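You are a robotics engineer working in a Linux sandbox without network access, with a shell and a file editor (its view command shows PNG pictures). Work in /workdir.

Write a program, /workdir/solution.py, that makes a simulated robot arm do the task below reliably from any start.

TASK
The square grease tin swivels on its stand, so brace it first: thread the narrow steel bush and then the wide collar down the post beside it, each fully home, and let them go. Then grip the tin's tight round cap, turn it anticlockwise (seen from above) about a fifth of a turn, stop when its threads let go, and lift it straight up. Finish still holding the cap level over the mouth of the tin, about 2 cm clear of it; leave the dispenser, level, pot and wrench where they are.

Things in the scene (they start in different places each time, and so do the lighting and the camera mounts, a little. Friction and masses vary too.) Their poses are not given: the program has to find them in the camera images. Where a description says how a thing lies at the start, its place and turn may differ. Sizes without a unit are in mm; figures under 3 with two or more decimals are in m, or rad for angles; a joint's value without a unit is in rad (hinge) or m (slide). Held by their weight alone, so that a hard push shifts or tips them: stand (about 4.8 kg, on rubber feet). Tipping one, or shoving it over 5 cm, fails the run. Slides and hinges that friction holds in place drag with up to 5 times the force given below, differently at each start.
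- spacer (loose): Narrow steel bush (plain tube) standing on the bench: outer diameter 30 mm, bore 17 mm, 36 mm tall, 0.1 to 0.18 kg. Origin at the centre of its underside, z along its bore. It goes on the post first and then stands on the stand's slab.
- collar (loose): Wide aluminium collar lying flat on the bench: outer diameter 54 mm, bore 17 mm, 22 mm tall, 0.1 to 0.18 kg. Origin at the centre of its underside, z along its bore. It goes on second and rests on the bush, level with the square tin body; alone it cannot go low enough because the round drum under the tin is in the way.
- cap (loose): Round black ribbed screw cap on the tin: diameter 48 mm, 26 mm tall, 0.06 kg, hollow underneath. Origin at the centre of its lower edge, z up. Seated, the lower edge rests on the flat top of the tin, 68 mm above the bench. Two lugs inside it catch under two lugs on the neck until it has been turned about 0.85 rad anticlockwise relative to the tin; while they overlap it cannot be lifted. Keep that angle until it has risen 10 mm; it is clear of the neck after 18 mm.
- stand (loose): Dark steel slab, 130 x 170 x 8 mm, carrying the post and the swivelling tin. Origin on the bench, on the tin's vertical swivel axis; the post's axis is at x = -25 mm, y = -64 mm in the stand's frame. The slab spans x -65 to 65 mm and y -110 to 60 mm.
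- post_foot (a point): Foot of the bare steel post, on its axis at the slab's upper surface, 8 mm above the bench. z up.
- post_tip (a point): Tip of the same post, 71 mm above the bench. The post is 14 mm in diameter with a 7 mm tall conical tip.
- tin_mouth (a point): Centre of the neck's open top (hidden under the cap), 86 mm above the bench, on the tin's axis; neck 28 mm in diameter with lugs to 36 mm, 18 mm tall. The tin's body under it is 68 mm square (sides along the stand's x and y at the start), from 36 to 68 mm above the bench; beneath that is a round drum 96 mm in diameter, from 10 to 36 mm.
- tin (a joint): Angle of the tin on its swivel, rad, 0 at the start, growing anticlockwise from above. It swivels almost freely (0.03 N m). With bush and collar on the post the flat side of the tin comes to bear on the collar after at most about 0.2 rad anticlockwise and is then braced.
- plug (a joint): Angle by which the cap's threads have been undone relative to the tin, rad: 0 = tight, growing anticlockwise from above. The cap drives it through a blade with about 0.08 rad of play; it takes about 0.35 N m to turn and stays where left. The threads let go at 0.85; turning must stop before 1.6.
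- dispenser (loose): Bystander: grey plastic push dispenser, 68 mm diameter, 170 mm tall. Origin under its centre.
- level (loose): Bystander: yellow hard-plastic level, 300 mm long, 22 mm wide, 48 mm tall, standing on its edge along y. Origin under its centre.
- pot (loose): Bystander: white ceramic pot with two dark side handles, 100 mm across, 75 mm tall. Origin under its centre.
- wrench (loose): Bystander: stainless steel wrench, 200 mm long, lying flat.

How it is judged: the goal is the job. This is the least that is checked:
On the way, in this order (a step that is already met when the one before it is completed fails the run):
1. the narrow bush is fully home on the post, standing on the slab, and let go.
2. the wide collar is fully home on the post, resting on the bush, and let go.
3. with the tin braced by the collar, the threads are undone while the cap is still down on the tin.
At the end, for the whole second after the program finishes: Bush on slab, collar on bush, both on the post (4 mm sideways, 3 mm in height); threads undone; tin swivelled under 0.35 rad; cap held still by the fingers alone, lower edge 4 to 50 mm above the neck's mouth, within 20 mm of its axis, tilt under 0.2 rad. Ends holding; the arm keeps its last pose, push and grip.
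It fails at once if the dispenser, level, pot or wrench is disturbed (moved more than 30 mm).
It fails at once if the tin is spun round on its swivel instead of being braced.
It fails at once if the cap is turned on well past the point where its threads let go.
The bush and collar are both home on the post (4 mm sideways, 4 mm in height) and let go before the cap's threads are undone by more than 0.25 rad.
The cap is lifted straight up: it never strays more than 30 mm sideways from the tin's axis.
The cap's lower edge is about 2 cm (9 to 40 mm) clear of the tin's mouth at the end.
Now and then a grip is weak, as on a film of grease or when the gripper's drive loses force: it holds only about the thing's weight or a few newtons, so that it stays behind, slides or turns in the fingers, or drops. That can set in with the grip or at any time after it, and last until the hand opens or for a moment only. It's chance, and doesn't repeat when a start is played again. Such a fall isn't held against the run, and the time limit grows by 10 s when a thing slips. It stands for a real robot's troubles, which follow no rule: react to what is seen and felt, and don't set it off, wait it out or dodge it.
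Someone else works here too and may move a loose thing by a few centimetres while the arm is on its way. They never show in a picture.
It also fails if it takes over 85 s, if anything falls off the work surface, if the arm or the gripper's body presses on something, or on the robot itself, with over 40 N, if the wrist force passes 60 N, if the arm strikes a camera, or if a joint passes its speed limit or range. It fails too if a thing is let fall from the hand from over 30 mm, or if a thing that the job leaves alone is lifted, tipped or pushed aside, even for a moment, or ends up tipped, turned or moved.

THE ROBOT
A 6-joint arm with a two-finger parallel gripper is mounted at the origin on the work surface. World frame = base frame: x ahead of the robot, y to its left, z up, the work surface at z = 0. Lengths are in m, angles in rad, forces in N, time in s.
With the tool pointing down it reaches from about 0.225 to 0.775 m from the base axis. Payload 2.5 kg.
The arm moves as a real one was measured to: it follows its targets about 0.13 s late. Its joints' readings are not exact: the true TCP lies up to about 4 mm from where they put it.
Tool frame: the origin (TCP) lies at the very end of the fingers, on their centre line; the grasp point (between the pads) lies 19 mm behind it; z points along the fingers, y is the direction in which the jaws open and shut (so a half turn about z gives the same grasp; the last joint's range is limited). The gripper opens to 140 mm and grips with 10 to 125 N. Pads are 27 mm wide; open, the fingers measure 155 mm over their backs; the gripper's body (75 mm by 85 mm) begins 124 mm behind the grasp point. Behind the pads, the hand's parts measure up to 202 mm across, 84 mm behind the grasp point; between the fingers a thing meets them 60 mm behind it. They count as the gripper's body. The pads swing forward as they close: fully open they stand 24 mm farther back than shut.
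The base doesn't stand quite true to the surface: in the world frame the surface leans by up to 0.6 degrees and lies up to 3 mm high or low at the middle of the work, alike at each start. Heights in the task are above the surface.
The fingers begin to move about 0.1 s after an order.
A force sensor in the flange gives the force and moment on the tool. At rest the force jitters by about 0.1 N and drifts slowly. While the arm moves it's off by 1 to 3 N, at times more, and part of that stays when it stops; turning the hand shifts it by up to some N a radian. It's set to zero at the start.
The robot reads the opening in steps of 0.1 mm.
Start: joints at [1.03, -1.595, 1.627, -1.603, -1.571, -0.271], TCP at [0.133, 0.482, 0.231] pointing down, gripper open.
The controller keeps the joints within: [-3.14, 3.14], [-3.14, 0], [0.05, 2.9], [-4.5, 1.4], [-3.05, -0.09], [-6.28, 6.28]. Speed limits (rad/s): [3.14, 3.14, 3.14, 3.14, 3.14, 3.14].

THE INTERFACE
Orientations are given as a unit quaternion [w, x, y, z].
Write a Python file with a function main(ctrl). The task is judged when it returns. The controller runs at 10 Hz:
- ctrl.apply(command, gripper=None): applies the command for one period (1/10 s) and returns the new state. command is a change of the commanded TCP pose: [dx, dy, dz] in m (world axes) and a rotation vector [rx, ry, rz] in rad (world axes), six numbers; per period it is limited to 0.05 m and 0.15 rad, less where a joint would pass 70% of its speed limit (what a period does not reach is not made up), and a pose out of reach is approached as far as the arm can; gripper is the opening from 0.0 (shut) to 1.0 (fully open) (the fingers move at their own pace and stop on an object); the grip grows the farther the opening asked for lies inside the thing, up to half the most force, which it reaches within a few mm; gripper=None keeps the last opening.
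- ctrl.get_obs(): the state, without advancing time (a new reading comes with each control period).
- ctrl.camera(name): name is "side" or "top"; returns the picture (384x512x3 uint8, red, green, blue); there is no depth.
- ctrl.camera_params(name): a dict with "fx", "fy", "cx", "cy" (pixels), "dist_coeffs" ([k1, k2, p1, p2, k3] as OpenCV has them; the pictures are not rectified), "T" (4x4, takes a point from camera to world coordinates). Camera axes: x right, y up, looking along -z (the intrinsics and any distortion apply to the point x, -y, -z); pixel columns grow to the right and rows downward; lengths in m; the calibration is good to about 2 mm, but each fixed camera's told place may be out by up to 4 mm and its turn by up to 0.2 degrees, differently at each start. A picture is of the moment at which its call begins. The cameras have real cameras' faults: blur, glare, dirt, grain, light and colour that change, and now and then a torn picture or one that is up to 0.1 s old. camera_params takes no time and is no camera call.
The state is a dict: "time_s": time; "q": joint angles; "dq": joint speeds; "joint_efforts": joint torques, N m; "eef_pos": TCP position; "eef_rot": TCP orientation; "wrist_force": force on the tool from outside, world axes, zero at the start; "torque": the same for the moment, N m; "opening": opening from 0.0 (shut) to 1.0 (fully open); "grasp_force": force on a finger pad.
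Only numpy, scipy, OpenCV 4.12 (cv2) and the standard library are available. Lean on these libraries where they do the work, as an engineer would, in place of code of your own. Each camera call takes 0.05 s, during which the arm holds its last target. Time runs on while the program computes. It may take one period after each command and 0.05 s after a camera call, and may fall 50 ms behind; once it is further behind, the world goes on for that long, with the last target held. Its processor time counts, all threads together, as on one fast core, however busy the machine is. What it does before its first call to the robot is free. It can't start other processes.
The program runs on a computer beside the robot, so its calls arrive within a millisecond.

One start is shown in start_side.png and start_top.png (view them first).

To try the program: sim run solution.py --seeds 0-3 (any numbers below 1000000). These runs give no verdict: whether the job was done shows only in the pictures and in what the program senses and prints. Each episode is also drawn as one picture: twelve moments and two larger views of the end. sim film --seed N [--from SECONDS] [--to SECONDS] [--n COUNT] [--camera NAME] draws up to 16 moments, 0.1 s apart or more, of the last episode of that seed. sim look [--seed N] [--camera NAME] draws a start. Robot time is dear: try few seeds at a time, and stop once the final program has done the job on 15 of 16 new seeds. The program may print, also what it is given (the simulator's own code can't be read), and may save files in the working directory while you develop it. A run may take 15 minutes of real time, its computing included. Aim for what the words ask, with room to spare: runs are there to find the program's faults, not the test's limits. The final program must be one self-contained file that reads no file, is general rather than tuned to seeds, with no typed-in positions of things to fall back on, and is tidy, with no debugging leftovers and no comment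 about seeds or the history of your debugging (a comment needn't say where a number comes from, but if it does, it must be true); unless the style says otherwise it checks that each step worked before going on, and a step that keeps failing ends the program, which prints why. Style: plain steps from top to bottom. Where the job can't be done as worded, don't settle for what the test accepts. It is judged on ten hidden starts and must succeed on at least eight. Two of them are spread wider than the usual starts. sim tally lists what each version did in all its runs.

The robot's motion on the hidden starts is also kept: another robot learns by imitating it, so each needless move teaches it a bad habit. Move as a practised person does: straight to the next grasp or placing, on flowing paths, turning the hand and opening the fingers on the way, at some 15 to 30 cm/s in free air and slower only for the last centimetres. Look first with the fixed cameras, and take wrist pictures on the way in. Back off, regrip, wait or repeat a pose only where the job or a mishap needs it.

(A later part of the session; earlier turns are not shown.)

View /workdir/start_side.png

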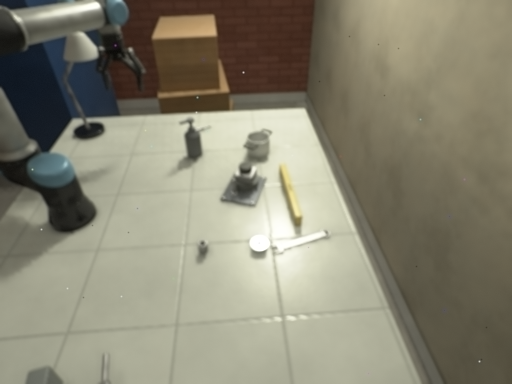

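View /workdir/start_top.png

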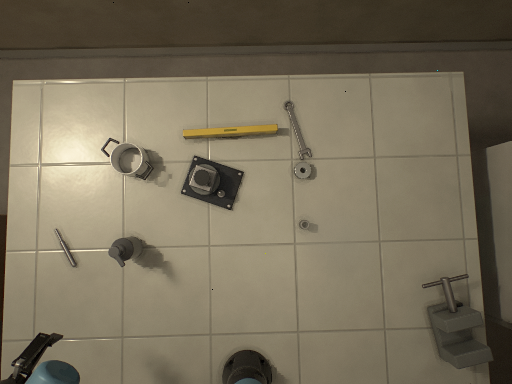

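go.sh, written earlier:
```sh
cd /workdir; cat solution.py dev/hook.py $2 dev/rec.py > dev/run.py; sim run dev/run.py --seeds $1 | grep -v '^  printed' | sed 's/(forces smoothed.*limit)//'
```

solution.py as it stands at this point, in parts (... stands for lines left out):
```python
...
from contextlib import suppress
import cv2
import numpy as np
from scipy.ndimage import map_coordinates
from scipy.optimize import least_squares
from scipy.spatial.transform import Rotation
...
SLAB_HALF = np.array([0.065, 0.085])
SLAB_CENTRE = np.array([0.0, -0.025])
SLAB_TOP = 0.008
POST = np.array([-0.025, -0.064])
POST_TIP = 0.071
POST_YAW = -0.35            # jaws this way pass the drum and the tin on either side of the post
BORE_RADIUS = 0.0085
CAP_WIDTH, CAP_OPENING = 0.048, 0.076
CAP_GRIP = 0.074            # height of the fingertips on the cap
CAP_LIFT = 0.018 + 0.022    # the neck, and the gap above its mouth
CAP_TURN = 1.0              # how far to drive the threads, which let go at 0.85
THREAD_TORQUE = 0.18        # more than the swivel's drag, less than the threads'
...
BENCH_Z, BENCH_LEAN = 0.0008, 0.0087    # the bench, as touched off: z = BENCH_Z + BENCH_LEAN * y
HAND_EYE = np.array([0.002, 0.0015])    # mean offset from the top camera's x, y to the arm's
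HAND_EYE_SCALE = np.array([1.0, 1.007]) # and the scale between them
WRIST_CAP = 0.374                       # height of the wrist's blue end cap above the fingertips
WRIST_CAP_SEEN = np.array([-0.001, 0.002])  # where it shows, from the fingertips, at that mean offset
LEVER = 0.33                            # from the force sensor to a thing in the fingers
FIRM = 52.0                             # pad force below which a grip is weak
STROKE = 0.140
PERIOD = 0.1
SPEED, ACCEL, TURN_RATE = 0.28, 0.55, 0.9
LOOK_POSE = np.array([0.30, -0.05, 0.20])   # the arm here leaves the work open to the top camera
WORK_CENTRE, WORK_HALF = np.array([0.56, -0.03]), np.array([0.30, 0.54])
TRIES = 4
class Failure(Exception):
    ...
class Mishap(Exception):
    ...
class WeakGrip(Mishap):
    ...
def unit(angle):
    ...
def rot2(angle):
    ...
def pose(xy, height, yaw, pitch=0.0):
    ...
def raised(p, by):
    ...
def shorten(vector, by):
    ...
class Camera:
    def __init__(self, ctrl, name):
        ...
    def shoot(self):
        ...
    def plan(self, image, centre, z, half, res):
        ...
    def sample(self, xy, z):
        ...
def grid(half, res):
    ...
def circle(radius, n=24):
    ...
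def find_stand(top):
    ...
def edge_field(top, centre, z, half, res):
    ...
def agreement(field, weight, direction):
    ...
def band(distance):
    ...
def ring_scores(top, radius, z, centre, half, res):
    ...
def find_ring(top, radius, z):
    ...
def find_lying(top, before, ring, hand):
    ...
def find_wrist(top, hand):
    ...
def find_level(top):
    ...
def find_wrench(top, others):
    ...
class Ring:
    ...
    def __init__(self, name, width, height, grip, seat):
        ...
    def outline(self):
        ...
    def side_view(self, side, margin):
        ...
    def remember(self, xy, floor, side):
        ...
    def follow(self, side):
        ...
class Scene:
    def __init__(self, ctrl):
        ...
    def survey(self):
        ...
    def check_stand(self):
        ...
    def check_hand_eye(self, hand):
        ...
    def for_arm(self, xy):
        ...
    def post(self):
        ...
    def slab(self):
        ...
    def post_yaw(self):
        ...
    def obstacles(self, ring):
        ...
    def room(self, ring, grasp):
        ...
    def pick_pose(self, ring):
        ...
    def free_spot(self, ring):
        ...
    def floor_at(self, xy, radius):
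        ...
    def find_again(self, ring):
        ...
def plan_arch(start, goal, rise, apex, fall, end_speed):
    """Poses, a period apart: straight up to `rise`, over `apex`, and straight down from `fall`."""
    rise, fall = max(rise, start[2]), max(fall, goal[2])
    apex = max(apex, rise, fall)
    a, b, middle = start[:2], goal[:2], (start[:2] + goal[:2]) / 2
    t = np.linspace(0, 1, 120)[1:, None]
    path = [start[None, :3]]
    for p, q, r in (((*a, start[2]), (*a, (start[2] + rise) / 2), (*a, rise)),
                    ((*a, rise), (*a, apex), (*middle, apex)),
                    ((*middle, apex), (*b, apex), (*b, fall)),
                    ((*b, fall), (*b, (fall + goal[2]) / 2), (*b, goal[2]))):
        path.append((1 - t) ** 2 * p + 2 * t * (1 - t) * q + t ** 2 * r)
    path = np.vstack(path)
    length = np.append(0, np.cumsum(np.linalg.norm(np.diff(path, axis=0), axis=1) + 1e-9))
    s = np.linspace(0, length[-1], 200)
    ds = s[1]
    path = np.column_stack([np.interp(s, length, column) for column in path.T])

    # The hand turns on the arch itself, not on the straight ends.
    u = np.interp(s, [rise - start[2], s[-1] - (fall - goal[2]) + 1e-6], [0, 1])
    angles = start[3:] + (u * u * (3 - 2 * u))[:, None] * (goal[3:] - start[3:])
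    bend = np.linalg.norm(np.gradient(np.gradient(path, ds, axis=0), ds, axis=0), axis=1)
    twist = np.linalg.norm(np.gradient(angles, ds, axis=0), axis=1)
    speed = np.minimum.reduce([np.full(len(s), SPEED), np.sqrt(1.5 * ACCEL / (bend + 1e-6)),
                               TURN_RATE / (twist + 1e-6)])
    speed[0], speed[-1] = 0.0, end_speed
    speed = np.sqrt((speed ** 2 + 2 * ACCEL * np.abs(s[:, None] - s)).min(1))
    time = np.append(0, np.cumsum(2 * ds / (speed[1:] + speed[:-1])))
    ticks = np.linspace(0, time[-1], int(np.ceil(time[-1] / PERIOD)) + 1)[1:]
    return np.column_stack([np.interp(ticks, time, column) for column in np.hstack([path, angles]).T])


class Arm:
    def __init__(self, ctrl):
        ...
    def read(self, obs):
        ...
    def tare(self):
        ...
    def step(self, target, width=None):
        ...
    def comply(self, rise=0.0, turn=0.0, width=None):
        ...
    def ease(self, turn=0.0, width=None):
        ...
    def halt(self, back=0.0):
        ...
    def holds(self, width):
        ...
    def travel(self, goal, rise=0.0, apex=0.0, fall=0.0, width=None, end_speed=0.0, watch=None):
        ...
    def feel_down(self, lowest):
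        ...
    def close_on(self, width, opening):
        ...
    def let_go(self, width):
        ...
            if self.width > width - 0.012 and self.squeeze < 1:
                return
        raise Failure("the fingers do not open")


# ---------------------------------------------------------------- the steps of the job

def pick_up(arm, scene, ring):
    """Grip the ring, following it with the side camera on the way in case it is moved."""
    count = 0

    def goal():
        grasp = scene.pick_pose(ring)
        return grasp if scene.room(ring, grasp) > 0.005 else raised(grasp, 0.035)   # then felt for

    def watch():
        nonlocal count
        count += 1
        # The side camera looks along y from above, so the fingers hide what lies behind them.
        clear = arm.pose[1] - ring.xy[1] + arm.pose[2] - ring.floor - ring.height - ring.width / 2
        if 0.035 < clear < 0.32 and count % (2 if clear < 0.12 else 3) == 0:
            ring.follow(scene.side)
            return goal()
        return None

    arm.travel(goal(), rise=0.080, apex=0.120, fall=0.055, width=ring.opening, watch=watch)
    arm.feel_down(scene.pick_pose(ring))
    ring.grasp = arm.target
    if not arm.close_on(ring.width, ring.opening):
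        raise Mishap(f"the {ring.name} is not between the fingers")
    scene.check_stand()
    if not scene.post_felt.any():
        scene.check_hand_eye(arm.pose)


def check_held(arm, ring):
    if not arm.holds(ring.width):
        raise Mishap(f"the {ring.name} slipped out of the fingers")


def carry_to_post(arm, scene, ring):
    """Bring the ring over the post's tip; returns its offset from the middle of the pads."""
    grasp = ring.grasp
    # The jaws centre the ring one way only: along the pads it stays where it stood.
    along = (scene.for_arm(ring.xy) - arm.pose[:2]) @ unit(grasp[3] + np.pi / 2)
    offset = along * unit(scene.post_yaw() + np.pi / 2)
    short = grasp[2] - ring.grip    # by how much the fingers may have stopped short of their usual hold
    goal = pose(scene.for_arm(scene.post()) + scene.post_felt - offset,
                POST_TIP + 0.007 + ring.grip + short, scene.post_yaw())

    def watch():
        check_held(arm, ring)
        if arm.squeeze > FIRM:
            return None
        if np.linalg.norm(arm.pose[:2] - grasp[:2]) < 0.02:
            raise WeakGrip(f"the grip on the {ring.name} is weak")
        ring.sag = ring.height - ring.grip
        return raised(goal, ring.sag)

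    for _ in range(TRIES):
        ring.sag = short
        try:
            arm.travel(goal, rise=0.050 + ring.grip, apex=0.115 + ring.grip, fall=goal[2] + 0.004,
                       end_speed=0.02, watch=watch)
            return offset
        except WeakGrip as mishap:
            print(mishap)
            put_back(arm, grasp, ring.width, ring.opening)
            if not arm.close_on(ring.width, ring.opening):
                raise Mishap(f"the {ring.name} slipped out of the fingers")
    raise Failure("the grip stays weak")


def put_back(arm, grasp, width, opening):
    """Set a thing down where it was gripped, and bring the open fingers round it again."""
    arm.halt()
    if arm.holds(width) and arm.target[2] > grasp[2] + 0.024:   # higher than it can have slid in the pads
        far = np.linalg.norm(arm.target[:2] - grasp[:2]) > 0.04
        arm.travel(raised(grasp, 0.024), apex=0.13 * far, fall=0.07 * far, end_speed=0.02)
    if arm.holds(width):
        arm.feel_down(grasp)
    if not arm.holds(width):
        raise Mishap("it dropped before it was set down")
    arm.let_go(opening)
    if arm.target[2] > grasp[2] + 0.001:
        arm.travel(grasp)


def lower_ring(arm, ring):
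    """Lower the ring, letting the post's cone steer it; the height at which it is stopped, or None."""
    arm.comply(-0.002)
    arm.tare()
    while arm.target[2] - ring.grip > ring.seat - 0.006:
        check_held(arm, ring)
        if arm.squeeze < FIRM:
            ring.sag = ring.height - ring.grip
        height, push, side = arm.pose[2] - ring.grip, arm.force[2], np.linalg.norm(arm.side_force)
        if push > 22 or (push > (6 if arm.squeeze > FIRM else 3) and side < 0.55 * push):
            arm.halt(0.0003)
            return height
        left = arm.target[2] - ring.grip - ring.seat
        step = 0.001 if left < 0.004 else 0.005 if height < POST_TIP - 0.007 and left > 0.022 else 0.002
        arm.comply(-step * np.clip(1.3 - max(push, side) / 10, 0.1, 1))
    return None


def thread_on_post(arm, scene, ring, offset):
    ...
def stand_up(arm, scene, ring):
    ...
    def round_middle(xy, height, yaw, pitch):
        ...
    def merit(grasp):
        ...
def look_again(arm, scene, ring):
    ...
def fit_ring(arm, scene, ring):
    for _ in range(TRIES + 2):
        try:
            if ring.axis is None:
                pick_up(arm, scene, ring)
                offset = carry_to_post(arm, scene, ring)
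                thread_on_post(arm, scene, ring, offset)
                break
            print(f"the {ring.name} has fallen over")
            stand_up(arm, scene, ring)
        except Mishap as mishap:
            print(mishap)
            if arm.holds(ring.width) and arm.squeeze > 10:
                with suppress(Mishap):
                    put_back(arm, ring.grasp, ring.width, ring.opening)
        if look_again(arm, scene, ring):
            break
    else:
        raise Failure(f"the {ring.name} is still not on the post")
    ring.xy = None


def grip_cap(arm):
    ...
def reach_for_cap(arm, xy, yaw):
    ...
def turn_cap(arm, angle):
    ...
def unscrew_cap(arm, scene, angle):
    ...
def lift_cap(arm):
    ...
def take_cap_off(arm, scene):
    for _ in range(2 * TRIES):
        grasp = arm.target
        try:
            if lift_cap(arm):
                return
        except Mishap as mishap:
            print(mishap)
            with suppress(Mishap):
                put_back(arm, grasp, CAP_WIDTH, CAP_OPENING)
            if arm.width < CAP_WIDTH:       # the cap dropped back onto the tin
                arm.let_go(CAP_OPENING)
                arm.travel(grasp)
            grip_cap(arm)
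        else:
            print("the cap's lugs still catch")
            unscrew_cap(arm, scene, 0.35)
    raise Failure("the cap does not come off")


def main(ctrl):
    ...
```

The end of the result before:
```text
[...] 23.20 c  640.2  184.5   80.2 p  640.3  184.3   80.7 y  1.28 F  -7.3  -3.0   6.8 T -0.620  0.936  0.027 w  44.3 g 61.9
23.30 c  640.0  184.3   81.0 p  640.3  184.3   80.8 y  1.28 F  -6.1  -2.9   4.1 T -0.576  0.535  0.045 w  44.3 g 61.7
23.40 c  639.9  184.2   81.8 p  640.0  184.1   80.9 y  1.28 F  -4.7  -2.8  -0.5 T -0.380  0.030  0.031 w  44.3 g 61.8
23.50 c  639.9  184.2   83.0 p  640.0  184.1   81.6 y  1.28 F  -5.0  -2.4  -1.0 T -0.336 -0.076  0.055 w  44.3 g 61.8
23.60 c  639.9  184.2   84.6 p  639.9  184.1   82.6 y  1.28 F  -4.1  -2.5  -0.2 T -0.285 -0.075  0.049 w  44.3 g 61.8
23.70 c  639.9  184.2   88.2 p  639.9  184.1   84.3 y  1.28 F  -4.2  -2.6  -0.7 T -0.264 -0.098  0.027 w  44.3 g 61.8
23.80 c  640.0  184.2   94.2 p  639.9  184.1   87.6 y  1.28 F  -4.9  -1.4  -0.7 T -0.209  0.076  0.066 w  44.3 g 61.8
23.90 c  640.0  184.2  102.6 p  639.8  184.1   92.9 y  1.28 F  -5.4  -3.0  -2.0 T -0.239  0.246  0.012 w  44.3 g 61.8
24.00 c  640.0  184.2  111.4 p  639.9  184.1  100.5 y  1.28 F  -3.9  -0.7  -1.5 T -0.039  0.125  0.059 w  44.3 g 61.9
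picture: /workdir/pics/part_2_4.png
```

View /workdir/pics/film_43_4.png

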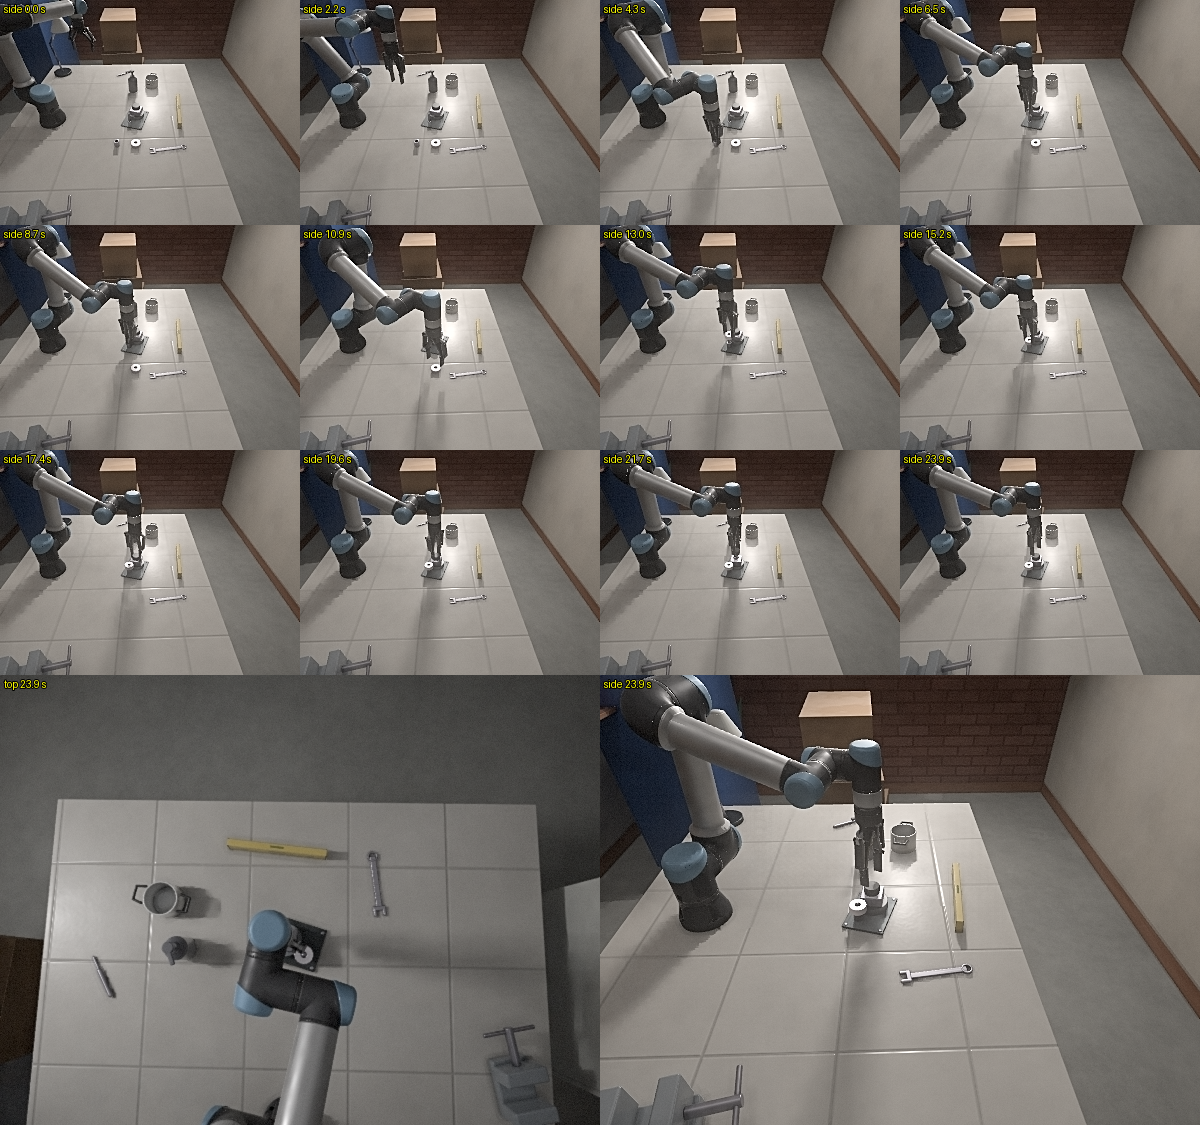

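```bash
cd /workdir; python3 - <<'E'
s=open('solution.py').read()
def rep(a,b):
    global s
    assert s.count(a)==1,(a,s.count(a));s=s.replace(a,b)
def cut(a,b,new):
    global s
    i=s.index(a);j=s.index(b,i);s=s[:i]+new+s[j:]
cut("def put_back","def lower_ring",'''def put_back(arm, grasp, width, opening):
    """Set a thing down where it was gripped, and let it go."""
    arm.halt()
    check_held(arm, width)
    if arm.target[2] > grasp[2] + 0.024:    # higher than it can have slid in the pads
        far = np.linalg.norm(arm.target[:2] - grasp[:2]) > 0.04
        arm.travel(raised(grasp, 0.024), apex=0.13 * far, fall=0.07 * far, end_speed=0.02,
                   watch=lambda: check_held(arm, width))
    arm.feel_down(grasp)
    check_held(arm, width)
    arm.let_go(opening)


''')
cut("def check_held","def carry_to_post",'''def check_held(arm, width):
    if not arm.holds(width):
        raise Mishap("it has slipped out of the fingers")


''')
s=s.replace("check_held(arm, ring)","check_held(arm, ring.width)")
rep('''            put_back(arm, grasp, ring.width, ring.opening)
            if not arm.close_on(ring.width, ring.opening):
                raise Mishap(f"the {ring.name} slipped out of the fingers")
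''','''            put_back(arm, grasp, ring.width, ring.opening)
            arm.travel(grasp)
            grip_ring(arm, ring)
''')
s=s.replace('''    if not arm.close_on(ring.width, ring.opening):
        raise Mishap(f"the {ring.name} is not between the fingers")
''','''    grip_ring(arm, ring)
''')
rep('''def pick_up(''','''def grip_ring(arm, ring):
    if not arm.close_on(ring.width, ring.opening):
        raise Mishap(f"the {ring.name} is not between the fingers")


def pick_up(''')
rep('''            with suppress(Mishap):
                put_back(arm, grasp, CAP_WIDTH, CAP_OPENING)
            if arm.width < CAP_WIDTH:       # the cap dropped back onto the tin
                arm.let_go(CAP_OPENING)
                arm.travel(grasp)
''','''            try:
                put_back(arm, grasp, CAP_WIDTH, CAP_OPENING)
            except Mishap:      # it has dropped back onto the tin
                arm.halt()
                arm.let_go(CAP_OPENING)
            arm.travel(pose(grasp, CAP_GRIP, grasp[3]))
''')
rep('''    rise, fall = max(rise, start[2])''','''    if np.abs(goal - start).max() < 0.002 and max(rise, apex, fall) <= goal[2]:
        return goal[None]
    rise, fall = max(rise, start[2])''')
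open('solution.py','w').write(s)
E
bash dev/go.sh 4-5 dev/d2.py | grep -v -e pick -e lower -e felt; cat solution.py
```

```text
seed 4: ran (25.9 s, 0.1 s of it while the program computed)
  peaks : {'wrist_N': 21.6, 'joint_speed': 0.3}
    16.9 cap err [1.0, 0.7] side [-4.1  0.6]
    FORCED LOOSE [ 0.521  0.021  0.075 -0.099  0.   ]
    18.1 turn 0.16 yaw 0.78 off [0.2, 2.1] tin [516.4, 21.5] tq 0.93
    the cap slips in the fingers
    18.6 cap err [0.3, 2.0] side [-4.3  0.3]
    20.6 turn 0.9 yaw 1.79 off [-1.0, 2.3] tin [516.4, 21.5] tq 0.96
    FORCED LOOSE [0.52  0.021 0.11  1.103 0.   ]
    the grip on the cap gives way
    23.2 cap err [-0.6, 2.3] side [-3.   0.1]
    done: the tin is braced and its cap is held above it
    key 4740551
seed 5: ran (28.09 s, 0.09 s of it while the program computed)
  peaks : {'wrist_N': 15.32, 'joint_speed': 0.26}
    19.3 cap err [1.7, 0.6] side [-0.6  0.1]
    FORCED LOOSE [ 0.591  0.124  0.075 -0.195  0.   ]
    20.2 turn 0.0 yaw 0.54 off [1.0, 0.9] tin [587.5, 119.9] tq 0.45
    the cap slips in the fingers
    20.7 cap err [1.2, 0.9] side [-0.8 -0. ]
    23.3 turn 1.06 yaw 1.72 off [-1.4, 0.4] tin [587.5, 119.9] tq 1.27
    FORCED LOOSE [0.589 0.123 0.082 1.176 0.   ]
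    the grip on the cap gives way
    25.4 cap err [-1.2, 0.4] side [-2.6 -0.7]
    done: the tin is braced and its cap is held above it
    key 4826413
seed 4 drawn, picture: /workdir/pics/film_45_4.png
seed 5 drawn, picture: /workdir/pics/film_45_5.png
2 run
"""Brace the grease tin with the bush and the collar, then unscrew its cap and lift it off.

The top camera finds the things, the side camera follows a ring while the arm hides it from
above, and the wrist sensor guides the threading and the unscrewing.
A pose is [x, y, height above the bench, direction of the jaws, pitch about the jaws].
"""
from contextlib import suppress

import cv2
import numpy as np
from scipy.ndimage import map_coordinates
from scipy.optimize import least_squares
from scipy.spatial.transform import Rotation

cv2.setNumThreads(1)

# The stand, in its own frame.
SLAB_HALF = np.array([0.065, 0.085])
SLAB_CENTRE = np.array([0.0, -0.025])
SLAB_TOP = 0.008
POST = np.array([-0.025, -0.064])
POST_TIP = 0.071
POST_YAW = -0.35            # jaws this way pass the drum and the tin on either side of the post
BORE_RADIUS = 0.0085
CAP_WIDTH, CAP_OPENING = 0.048, 0.076
CAP_GRIP = 0.074            # height of the fingertips on the cap
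CAP_LIFT = 0.018 + 0.022    # the neck, and the gap above its mouth
CAP_TURN = 1.0              # how far to drive the threads, which let go at 0.85
THREAD_TORQUE = 0.18        # more than the swivel's drag, less than the threads'

# The robot.
BENCH_Z, BENCH_LEAN = 0.0008, 0.0087    # the bench, as touched off: z = BENCH_Z + BENCH_LEAN * y
HAND_EYE = np.array([0.002, 0.0015])    # mean offset from the top camera's x, y to the arm's
HAND_EYE_SCALE = np.array([1.0, 1.007]) # and the scale between them
WRIST_CAP = 0.374                       # height of the wrist's blue end cap above the fingertips
WRIST_CAP_SEEN = np.array([-0.001, 0.002])  # where it shows, from the fingertips, at that mean offset
LEVER = 0.33                            # from the force sensor to a thing in the fingers
FIRM = 52.0                             # pad force below which a grip is weak
STROKE = 0.140
PERIOD = 0.1
SPEED, ACCEL, TURN_RATE = 0.28, 0.55, 0.9
LOOK_POSE = np.array([0.30, -0.05, 0.20])   # the arm here leaves the work open to the top camera
WORK_CENTRE, WORK_HALF = np.array([0.56, -0.03]), np.array([0.30, 0.54])
TRIES = 4


class Failure(Exception):
    """The job cannot go on."""


class Mishap(Exception):
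    """A step went wrong and may be tried again."""


class WeakGrip(Mishap):
    """The thing is still between the fingers, but they have lost their force."""


def unit(angle):
    return np.array([np.cos(angle), np.sin(angle)])


def rot2(angle):
    return np.column_stack([unit(angle), unit(angle + np.pi / 2)])


def pose(xy, height, yaw, pitch=0.0):
    return np.array([xy[0], xy[1], height, yaw, pitch])


def raised(p, by):
    return p + np.array([0, 0, by, 0, 0])


def shorten(vector, by):
    return vector * max(0.0, 1 - by / (np.linalg.norm(vector) + 1e-9))


# ---------------------------------------------------------------- seeing

class Camera:
    def __init__(self, ctrl, name):
        self.ctrl, self.name = ctrl, name
        p = ctrl.camera_params(name)
        self.K = np.array([[p["fx"], 0, p["cx"]], [0, p["fy"], p["cy"]], [0, 0, 1.0]])
        self.dist = np.asarray(p["dist_coeffs"], float)
        T = np.asarray(p["T"])
        self.pos = T[:3, 3]
        self.R = np.diag([1.0, -1.0, -1.0]) @ T[:3, :3].T

    def shoot(self):
        self.rgb = self.ctrl.camera(self.name)
        self.grey = np.log(self.rgb.astype(np.float32).mean(2) + 20)

    def plan(self, image, centre, z, half, res):
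        """The image on the level plane at z (columns along x, rows along y), and its origin."""
        n = np.round(np.broadcast_to(half, 2) / res).astype(int)
        origin = np.asarray(centre) - n * res
        H = self.R @ np.column_stack([[res, 0, 0], [0, res, 0], np.append(origin, z) - self.pos])
        maps = cv2.initUndistortRectifyMap(self.K, self.dist, np.linalg.inv(H), np.eye(3),
                                           tuple((2 * n + 1).tolist()), cv2.CV_32FC1)
        return cv2.remap(image, *maps, cv2.INTER_CUBIC, borderMode=cv2.BORDER_REPLICATE), origin

    def sample(self, xy, z):
        """The last picture's log brightness at the points xy, z."""
        points = np.concatenate([xy, np.broadcast_to(z, xy.shape[:-1])[..., None]], -1)
        uv = cv2.projectPoints((points.reshape(-1, 3) - self.pos) @ self.R.T,
                               np.zeros(3), np.zeros(3), self.K, self.dist)[0][:, 0]
        return map_coordinates(self.grey, uv.T[::-1], order=1, mode="nearest").reshape(xy.shape[:-1])


def grid(half, res):
    ticks = np.arange(-round(half / res), round(half / res) + 1) * res
    return np.stack(np.meshgrid(ticks, ticks), -1)


def circle(radius, n=24):
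    return radius * unit(np.linspace(0, 2 * np.pi, n, endpoint=False)).T


def find_stand(top):
    """The tin's axis, the stand's turn, and the share of the slab's outline that was seen."""
    res = 0.004
    view, origin = top.plan(cv2.GaussianBlur(top.grey, (0, 0), 0.8), WORK_CENTRE, SLAB_TOP, WORK_HALF, res)
    cells = grid(0.124, res)
    matches = []
    for yaw in np.arange(-np.pi / 2, np.pi / 2, 0.1):
        gap = (np.abs(cells @ rot2(yaw)) - SLAB_HALF).max(-1)
        outside, inside = (gap > 0) & (gap < 0.011), (gap < 0) & (gap > -0.011)
        kernel = (outside / outside.sum() - inside / inside.sum()).astype(np.float32)
        _, score, _, at = cv2.minMaxLoc(cv2.matchTemplate(view, kernel, cv2.TM_CCORR))
        matches.append((score, origin + np.array(at) * res - cells[0, 0], yaw))
    _, centre, yaw = max(matches, key=lambda m: m[0])

    # Fit the rectangle to the dark-to-light steps across its four sides.
    normals = np.repeat(circle(1.0, 4), 18, axis=0)
    along = np.tile(np.linspace(-0.88, 0.88, 18), 4)[:, None]
    outline = (normals + along * normals[:, ::-1]) * SLAB_HALF
    for reach in (0.010, 0.005):
        offsets = np.arange(-reach, reach + 1e-6, 0.0005)
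        points, out = centre + outline @ rot2(yaw).T, normals @ rot2(yaw).T
        z = np.where(((top.pos[:2] - points) * out).sum(1) > 0, 0.0, SLAB_TOP)[:, None]
        light, dark = (np.exp(top.sample(points[:, None] + (offsets[:, None] + d) * out[:, None], z))
                       for d in (0.002, -0.002))
        step = light - dark
        weight = np.maximum(step - 0.6 * step.max(1, keepdims=True), 0) ** 2 + 1e-12
        edge = points + out * (weight @ offsets / weight.sum(1))[:, None]
        fit = least_squares(lambda v: (((edge - v[:2]) @ rot2(v[2]) - outline) * normals).sum(1) - v[3],
                            [*centre, yaw, 0.0], loss="cauchy", f_scale=0.0007, x_scale=[1, 1, 10, 1])
        centre, yaw = fit.x[:2], fit.x[2]

    # The tin is lighter than the slab, which tells the two ends apart.
    yaw = max((yaw, yaw - np.copysign(np.pi, yaw)),
              key=lambda a: top.sample(centre - rot2(a) @ SLAB_CENTRE + circle(0.036), 0.05).mean())
    return centre - rot2(yaw) @ SLAB_CENTRE, yaw, np.mean(np.abs(fit.fun) < 0.0015)


def edge_field(top, centre, z, half, res):
    """Brightness slopes on the plane at z, as complex numbers that near length 1 at any clear edge."""
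    view, origin = top.plan(top.grey, centre, z, half, res)
    slope = (cv2.Sobel(view, cv2.CV_32F, 1, 0) + 1j * cv2.Sobel(view, cv2.CV_32F, 0, 1)) / (8 * res)
    return slope / (np.abs(slope) + 8.0), origin


def agreement(field, weight, direction):
    """Map of the weighted mean of the field's component along a pattern of directions."""
    kernel = weight / weight.sum() * np.exp(1j * direction)
    return sum(cv2.filter2D(part(field).astype(np.float32), -1, part(kernel).astype(np.float32))
               for part in (np.real, np.imag)).clip(0)


def band(distance):
    return np.exp(-0.5 * (distance / 0.0012) ** 2)


def ring_scores(top, radius, z, centre, half, res):
    """Maps of how well a dark bore, and a round rim of this radius, fit at each place."""
    field, origin = edge_field(top, centre, z, half, res)
    cells = grid(radius + 0.005, res) @ [1, 1j]
    bore = agreement(field, band(np.abs(cells) - BORE_RADIUS), np.angle(cells))
    rim = agreement(field ** 2, band(np.abs(cells) - radius), 2 * np.angle(cells))
    return bore, rim, origin


def find_ring(top, radius, z):
    """The centre of a ring whose upper face is at z, or None."""
    centre = WORK_CENTRE
    for half, res in ((WORK_HALF, 0.0015), (radius + 0.012, 0.0004)):
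        bore, rim, origin = ring_scores(top, radius, z, centre, half, res)
        _, score, _, at = cv2.minMaxLoc(bore * bore * rim)
        centre = origin + np.array(at) * res
    return centre if score > 0.17 else None


def find_lying(top, before, ring, hand):
    """Centre and axis direction of a ring on its side where the picture differs from `before`, or None."""
    radius, end = ring.width / 2, ring.height / 2
    change = cv2.GaussianBlur(top.grey - before, (0, 0), 0.8)
    change = np.minimum(np.abs(change - cv2.blur(change, (41, 41))) / 0.15, 1)
    centre, axis = WORK_CENTRE, 0.0
    for half, res, turns in ((WORK_HALF, 0.002, np.arange(0, np.pi, 0.2)),
                             (0.036, 0.001, np.arange(-0.3, 0.31, 0.04))):
        field, origin = edge_field(top, centre, radius, half, res)
        field = field ** 2
        new = cv2.blur(top.plan(change, centre, radius, half, res)[0], (round(ring.width / res),) * 2)
        cv2.circle(new, ((hand - origin) / res).astype(int).tolist(), round(0.1 / res), 0, -1)
        matches = []
        for a in axis + turns:
            along, across = np.abs(grid(0.028, res) @ rot2(a)).transpose(2, 0, 1)
            # Its flanks and the shading between them run along the axis, its ends across it.
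            flanks = agreement(field, band(across - radius) * (along < end - 0.002), 2 * a + np.pi)
            shading = agreement(field, 1.0 * (across < radius - 0.003) * (along < end - 0.004), 2 * a + np.pi)
            ends = agreement(field, band(along - end) * (across < radius - 0.002), 2 * a)
            _, score, _, at = cv2.minMaxLoc(new * np.cbrt(flanks * shading * ends))
            matches.append((score, origin + np.array(at) * res, a))
        score, centre, axis = max(matches, key=lambda m: m[0])
    return (centre, axis) if score > 0.25 else None


def find_wrist(top, hand):
    """Where the wrist's blue cap shows, relative to the hand under it, or None."""
    res = 0.001
    view, origin = top.plan(top.rgb, hand[:2], BENCH_Z + BENCH_LEAN * hand[1] + hand[2] + WRIST_CAP, 0.06, res)
    blue = cv2.GaussianBlur(view[..., 2].astype(float) - view[..., 0], (0, 0), 1.5)
    mask = blue > max(5.0, 0.5 * np.median(blue[45:76, 45:76]))
    _, labels, stats, centres = cv2.connectedComponentsWithStats(mask.astype(np.uint8))
    cap = labels[60, 60]
    if cap and 0.035 < res * np.sqrt(stats[cap, cv2.CC_STAT_AREA] / np.pi) < 0.041:
        return origin + centres[cap] * res - hand[:2]
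    return None


def find_level(top):
    """Points on the yellow level."""
    res = 0.004
    view, origin = top.plan(top.rgb, WORK_CENTRE, 0.04, WORK_HALF + 0.06, res)
    view = cv2.blur(view, (3, 3)).astype(float)
    yellow = (view[..., :2].min(2) - view[..., 2]) / (view.sum(2) + 60)
    return origin + np.argwhere(yellow > np.median(yellow) + 0.07)[:, ::-1] * res


def find_wrench(top, others):
    """Points covering the wrench: a shaft with a head at each end, away from the points `others`."""
    res, half = 0.003, 0.30
    view, origin = top.plan(top.grey, WORK_CENTRE + [0.06, -0.17], 0.005, half, res)
    edges = np.minimum(np.hypot(cv2.Sobel(view, cv2.CV_32F, 1, 0), cv2.Sobel(view, cv2.CV_32F, 0, 1)), 1.5)
    # Only edges that crowd together count, which leaves out tile joints and shadows.
    edges = cv2.morphologyEx(cv2.morphologyEx(edges, cv2.MORPH_CLOSE, np.ones((5, 5))),
                             cv2.MORPH_OPEN, np.ones((6, 6)))
    for point in others:
        cv2.circle(edges, ((point - origin) / res).astype(int).tolist(), 5, 0, -1)
    middle = np.full(2, round(half / res))
    matches = []
    for yaw in np.arange(0, np.pi, 0.05):
        M = np.column_stack([rot2(yaw), middle - rot2(yaw) @ middle])
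        turned = cv2.warpAffine(edges, M, view.shape, flags=cv2.WARP_INVERSE_MAP)
        shaft, head = cv2.blur(turned, (45, 7)), cv2.blur(turned, (11, 11))
        _, score, _, at = cv2.minMaxLoc(shaft[:, 28:-28] ** 2 * head[:, :-56] * head[:, 56:])
        matches.append((score, origin + res * (M @ [at[0] + 28, at[1], 1]), yaw))
    _, centre, yaw = max(matches, key=lambda m: m[0])
    shape = [(u, v * (0.020 if abs(u) > 0.065 else 0.010))
             for u in np.linspace(-0.105, 0.105, 22) for v in (-1, 0, 1)]
    return centre + np.array(shape) @ rot2(yaw).T


class Ring:
    """The bush or the collar, and where it was last seen."""

    def __init__(self, name, width, height, grip, seat):
        self.name, self.width, self.height = name, width, height
        self.opening = width + 0.028
        self.grip = grip        # height of the fingertips above its underside
        self.seat = seat        # height of its underside when it is home
        self.sag = 0.0          # how much lower than that it may hang in the pads
        self.xy, self.floor = None, 0.0
        self.axis = None        # direction of its bore while it lies on its side
        self.grasp = None       # pose of the hand when it was last gripped

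    def outline(self):
        return self.xy + circle(self.width / 2)

    def side_view(self, side, margin):
        half = self.width / 2 + 0.008 + np.array([0, self.height / 2]) + margin
        centre = self.first_xy - [0, 0.4 * self.height]
        return side.plan(side.grey, centre, self.floor + self.height, half, 0.001)[0]

    def remember(self, xy, floor, side):
        self.xy = self.first_xy = xy
< truncated lines 318-508 >
... = np.array(target)
        self.read(self.ctrl.apply(np.append(move, (new * old.inv()).as_rotvec()),
                                  None if width is None else width / STROKE))

    def comply(self, rise=0.0, turn=0.0, width=None):
        """One step that gives way to sideways force."""
        give = np.clip(1.1e-4 * shorten(self.side_force, 0.8), -0.0015, 0.0015)
        self.step(self.target + pose(give, rise, turn), width)

    def ease(self, turn=0.0, width=None):
        """One step that gives way to force in every direction."""
        self.comply(np.clip(3e-5 * shorten(self.force[2], 1.5), -0.001, 0.001), turn, width)

    def halt(self, back=0.0):
        """Stop where the arm is now, or `back` above that."""
        self.step(pose(self.pose[:2], self.pose[2] + back, *self.target[3:]))

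    def holds(self, width):
        return width - 0.008 < self.width < width + 0.003

    def travel(self, goal, rise=0.0, apex=0.0, fall=0.0, width=None, end_speed=0.0, watch=None):
        """Follow an arch to the goal. `watch` runs after each period and may return a new goal."""
        path = list(plan_arch(self.target, goal, rise, apex, fall, end_speed))
        wanted, shift = np.zeros(5), np.zeros(5)
        most = np.array([0.008, 0.008, 0.008, 0.05, 0.05])
        start, here, usual = self.pose, self.target, self.force
        while path or np.any(shift != wanted):
            lag = wanted - shift
            shift = wanted if (np.abs(lag) <= most).all() else shift + lag / np.abs(lag / most).max()
            # Keep above the things until the hand is over a goal that has moved.
            if path and (path[0][2] > min(here[2], fall) or np.all(shift == wanted)):
                here = path.pop(0)
            self.step(here + shift, width)
            if np.linalg.norm(self.pose[:3] - start[:3]) < 0.004:
                usual = self.force      # still leaving whatever it was touching
            if np.linalg.norm(self.force - usual) > 12:
                self.halt(0.003)
                raise Mishap("the hand met something on its way")
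            usual = usual + 0.2 * (self.force - usual)
            new_goal = watch() if watch else None
            if new_goal is not None:
                wanted = new_goal - goal

    def feel_down(self, lowest):
        """Creep down to the pose `lowest`, stopping short if the hand or its load touches."""
        self.tare()
        while self.target[2] > lowest[2] + 1e-4:
            self.step(raised(lowest, max(0.0, self.target[2] - 0.002 - lowest[2])))
            if self.force[2] > 5:
                self.halt(0.001)
                return

    def close_on(self, width, opening):
        """Grip a thing of this width, afresh if the grip is weak; False if it is not there."""
        for _ in range(TRIES):
            self.tare()
            for _ in range(8):
                before = self.width
                self.ease(width=width - 0.014)
                if self.width < width + 0.003 and (abs(self.width - before) < 0.0005 or self.squeeze > 55):
                    break
            if self.holds(width) and self.squeeze > FIRM:
                return True
            there = self.holds(width)
            self.let_go(opening)
            if not there:
                return False
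        raise Failure("the grip stays weak")

    def let_go(self, width):
        for _ in range(6):
            self.step(self.target, width)
            if self.width > width - 0.012 and self.squeeze < 1:
                return
        raise Failure("the fingers do not open")


# ---------------------------------------------------------------- the steps of the job

def grip_ring(arm, ring):
    if not arm.close_on(ring.width, ring.opening):
        raise Mishap(f"the {ring.name} is not between the fingers")


def pick_up(arm, scene, ring):
    """Grip the ring, following it with the side camera on the way in case it is moved."""
    count = 0

    def goal():
        grasp = scene.pick_pose(ring)
        return grasp if scene.room(ring, grasp) > 0.005 else raised(grasp, 0.035)   # then felt for

    def watch():
        nonlocal count
        count += 1
        # The side camera looks along y from above, so the fingers hide what lies behind them.
        clear = arm.pose[1] - ring.xy[1] + arm.pose[2] - ring.floor - ring.height - ring.width / 2
        if 0.035 < clear < 0.32 and count % (2 if clear < 0.12 else 3) == 0:
            ring.follow(scene.side)
            return goal()
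        return None

    arm.travel(goal(), rise=0.080, apex=0.120, fall=0.055, width=ring.opening, watch=watch)
    arm.feel_down(scene.pick_pose(ring))
    ring.grasp = arm.target
    grip_ring(arm, ring)
    scene.check_stand()
    if not scene.post_felt.any():
        scene.check_hand_eye(arm.pose)


def check_held(arm, width):
    if not arm.holds(width):
        raise Mishap("it has slipped out of the fingers")


def carry_to_post(arm, scene, ring):
    """Bring the ring over the post's tip; returns its offset from the middle of the pads."""
    grasp = ring.grasp
    # The jaws centre the ring one way only: along the pads it stays where it stood.
    along = (scene.for_arm(ring.xy) - arm.pose[:2]) @ unit(grasp[3] + np.pi / 2)
    offset = along * unit(scene.post_yaw() + np.pi / 2)
    short = grasp[2] - ring.grip    # by how much the fingers may have stopped short of their usual hold
    goal = pose(scene.for_arm(scene.post()) + scene.post_felt - offset,
                POST_TIP + 0.007 + ring.grip + short, scene.post_yaw())

    def watch():
        check_held(arm, ring.width)
        if arm.squeeze > FIRM:
            return None
        if np.linalg.norm(arm.pose[:2] - grasp[:2]) < 0.02:
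            raise WeakGrip(f"the grip on the {ring.name} is weak")
        ring.sag = ring.height - ring.grip
        return raised(goal, ring.sag)

    for _ in range(TRIES):
        ring.sag = short
        try:
            arm.travel(goal, rise=0.050 + ring.grip, apex=0.115 + ring.grip, fall=goal[2] + 0.004,
                       end_speed=0.02, watch=watch)
            return offset
        except WeakGrip as mishap:
            print(mishap)
            put_back(arm, grasp, ring.width, ring.opening)
            arm.travel(grasp)
            grip_ring(arm, ring)
    raise Failure("the grip stays weak")


def put_back(arm, grasp, width, opening):
    """Set a thing down where it was gripped, and let it go."""
    arm.halt()
    check_held(arm, width)
    if arm.target[2] > grasp[2] + 0.024:    # higher than it can have slid in the pads
        far = np.linalg.norm(arm.target[:2] - grasp[:2]) > 0.04
        arm.travel(raised(grasp, 0.024), apex=0.13 * far, fall=0.07 * far, end_speed=0.02,
                   watch=lambda: check_held(arm, width))
    arm.feel_down(grasp)
    check_held(arm, width)
    arm.let_go(opening)


def lower_ring(arm, ring):
    """Lower the ring, letting the post's cone steer it; the height at which it is stopped, or None."""
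    arm.comply(-0.002)
    arm.tare()
    while arm.target[2] - ring.grip > ring.seat - 0.006:
        check_held(arm, ring.width)
        if arm.squeeze < FIRM:
            ring.sag = ring.height - ring.grip
        height, push, side = arm.pose[2] - ring.grip, arm.force[2], np.linalg.norm(arm.side_force)
        if push > 22 or (push > (6 if arm.squeeze > FIRM else 3) and side < 0.55 * push):
            arm.halt(0.0003)
            return height
        left = arm.target[2] - ring.grip - ring.seat
        step = 0.001 if left < 0.004 else 0.005 if height < POST_TIP - 0.007 and left > 0.022 else 0.002
        arm.comply(-step * np.clip(1.3 - max(push, side) / 10, 0.1, 1))
    return None


def thread_on_post(arm, scene, ring, offset):
    """Slide the ring down the post until it is felt to be home, and let it go."""
    aim, yaw = arm.target[:2], arm.target[3]
    search = [0.008 * unit(yaw + a) for a in (0, np.pi, np.pi / 2, -np.pi / 2)] + list(circle(0.014, 8))
    for hop in search:
        height = lower_ring(arm, ring)
        if height is None or height < POST_TIP - 0.006:
            break
        # Its face has come down on the tip: hop to the next place round the aim.
        arm.travel(pose(aim + hop, height + 0.005 + ring.grip, yaw), rise=height + 0.002 + ring.grip,
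                   apex=height + 0.006 + ring.grip, end_speed=0.02)
    else:
        raise Mishap(f"the {ring.name} does not go onto the post")
    felt = arm.pose[:2] + offset - scene.for_arm(scene.post())
    arm.let_go(ring.width + 0.022)
    if height is None or height > ring.seat + ring.sag + 0.003:
        raise Mishap(f"the {ring.name} was not felt to be home")
    scene.post_felt = felt


def stand_up(arm, scene, ring):
    """Grip a fallen ring with the hand leaning one way, and set it down with the hand leaning the other."""
    def round_middle(xy, height, yaw, pitch):
        """The pose that has this point just inside the ends of the pads."""
        return pose(xy + 0.004 * np.sin(pitch) * unit(yaw + np.pi / 2), height - 0.004 * np.cos(pitch), yaw, pitch)

    def merit(grasp):
        wrist = np.linalg.norm(grasp[:2] - 0.32 * np.sin(grasp[4]) * unit(grasp[3] + np.pi / 2))
        return scene.room(ring, grasp) - max(0.0, wrist - 0.70) - 0.01 * wrist

    across = ring.axis % np.pi - np.pi / 2
    ring.grasp = max((round_middle(scene.for_arm(ring.xy), ring.floor + ring.width / 2, yaw, -0.6)
                      for yaw in (across, across - np.copysign(np.pi, across))), key=merit)
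    arm.travel(raised(ring.grasp, 0.025), rise=0.10, apex=0.15, fall=0.08, width=ring.opening, end_speed=0.02)
    arm.feel_down(ring.grasp)
    grip_ring(arm, ring)
    ring.floor = 0.0
    ring.grasp = round_middle(scene.free_spot(ring), ring.height / 2, 0.0, np.pi / 2 - 0.6)
    arm.travel(raised(ring.grasp, 0.014), rise=0.09, apex=0.13, fall=0.09, end_speed=0.02,
               watch=lambda: check_held(arm, ring.width))
    arm.feel_down(raised(ring.grasp, -0.004))


def look_again(arm, scene, ring):
    """Free the hand and find the ring; True if it is down on the post."""
    arm.halt()
    arm.let_go(ring.width + 0.022)
    if ring.axis is None and np.linalg.norm(arm.pose[:2] - ring.xy) < 0.07:
        arm.travel(pose(arm.target, 0.115, arm.target[3]))
        arm.step(arm.target)
        if ring.follow(scene.side):
            return False
    arm.travel(pose(LOOK_POSE, LOOK_POSE[2], scene.post_yaw()), rise=0.10)
    return scene.find_again(ring)


def fit_ring(arm, scene, ring):
    for _ in range(TRIES + 2):
        try:
            if ring.axis is None:
                pick_up(arm, scene, ring)
                offset = carry_to_post(arm, scene, ring)
                thread_on_post(arm, scene, ring, offset)
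                break
            print(f"the {ring.name} has fallen over")
            stand_up(arm, scene, ring)
        except Mishap as mishap:
            print(mishap)
            if arm.holds(ring.width) and arm.squeeze > 10:
                with suppress(Mishap):
                    put_back(arm, ring.grasp, ring.width, ring.opening)
        if look_again(arm, scene, ring):
            break
    else:
        raise Failure(f"the {ring.name} is still not on the post")
    ring.xy = None


def grip_cap(arm):
    if not arm.close_on(CAP_WIDTH, CAP_OPENING):
        raise Failure("the cap is not between the fingers")


def reach_for_cap(arm, xy, yaw):
    arm.travel(pose(xy, CAP_GRIP, yaw), rise=CAP_GRIP, apex=0.092, fall=CAP_GRIP + 0.004, width=CAP_OPENING)
    arm.step(arm.target)
    grip_cap(arm)


def turn_cap(arm, angle):
    """Drive the threads on by `angle`, or until the grip slips; returns how far they went.

    The torque is slight while the slack is taken up, climbs as the tin bears on the collar, and is
    steady while the threads turn: only the turning at that steady torque counts.
    """
    yaws, torques = [arm.pose[3]], [0.0]
    driven = slack = coming = 0.0
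    while driven + coming < angle and slack < 0.65 and arm.squeeze > FIRM:
        arm.ease(turn=min(0.03 * len(yaws), 0.08))
        if arm.drag > 3.0:
            raise Failure("the cap is jammed")
        yaws.append(arm.pose[3])
        torques.append(arm.drag)
        turns, loaded = np.diff(yaws), np.array(torques) > THREAD_TORQUE
        slack = turns[~loaded[1:]].sum()
        if loaded.sum() > 2:
            steady = loaded & (torques > np.median(np.array(torques)[loaded]) - 0.13)
            driven = turns[steady[:-1] & steady[1:]].sum()
            coming = (arm.target[3] - arm.pose[3]) * steady[-1]
    arm.ease()
    # Let the twist out of the fingers, or the cap would bind and then spring round as it rises.
    for _ in range(6):
        if arm.drag < 0.27:
            break
        arm.ease(turn=-0.075 * arm.drag)
    return driven + coming * (arm.squeeze > FIRM)


def unscrew_cap(arm, scene, angle):
    for _ in range(2 * TRIES):
        angle -= turn_cap(arm, angle)
        if angle < 0.05:
            return
        print("the cap slips in the fingers")
        arm.let_go(CAP_OPENING)
        if arm.target[3] + angle > scene.post_yaw() + 1.9:      # the hand would wind too far round
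            reach_for_cap(arm, arm.target[:2], scene.post_yaw())
        else:
            grip_cap(arm)
    raise Failure("the cap does not turn")


def lift_cap(arm):
    """Lift the cap straight up, feeling for its lugs at first; False if they still catch."""
    seat = arm.target
    for share in (0.02, 0.04, 0.07, 0.11, 0.2, 0.35, 0.56, 0.78, 0.93, 1, 1, 1, 1):
        arm.comply(seat[2] + share * CAP_LIFT - arm.target[2])
        if arm.force[2] < -19:
            arm.step(pose(arm.target, seat[2], seat[3]))
            return False
        if arm.squeeze < FIRM or not arm.holds(CAP_WIDTH):
            raise Mishap("the grip on the cap gives way")
    return True


def take_cap_off(arm, scene):
    for _ in range(2 * TRIES):
        grasp = arm.target
        try:
            if lift_cap(arm):
                return
        except Mishap as mishap:
            print(mishap)
            try:
                put_back(arm, grasp, CAP_WIDTH, CAP_OPENING)
            except Mishap:      # it has dropped back onto the tin
                arm.halt()
                arm.let_go(CAP_OPENING)
            arm.travel(pose(grasp, CAP_GRIP, grasp[3]))
            grip_cap(arm)
        else:
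            print("the cap's lugs still catch")
            unscrew_cap(arm, scene, 0.35)
    raise Failure("the cap does not come off")


def main(ctrl):
    try:
        arm, scene = Arm(ctrl), Scene(ctrl)
        scene.survey()
        fit_ring(arm, scene, scene.bush)
        fit_ring(arm, scene, scene.collar)
        reach_for_cap(arm, scene.for_arm(scene.tin) + scene.post_felt / 2, scene.post_yaw())
        unscrew_cap(arm, scene, CAP_TURN)
        take_cap_off(arm, scene)
        print("done: the tin is braced and its cap is held above it")
    except (Failure, Mishap) as why:
        print("stopped:", why)
```

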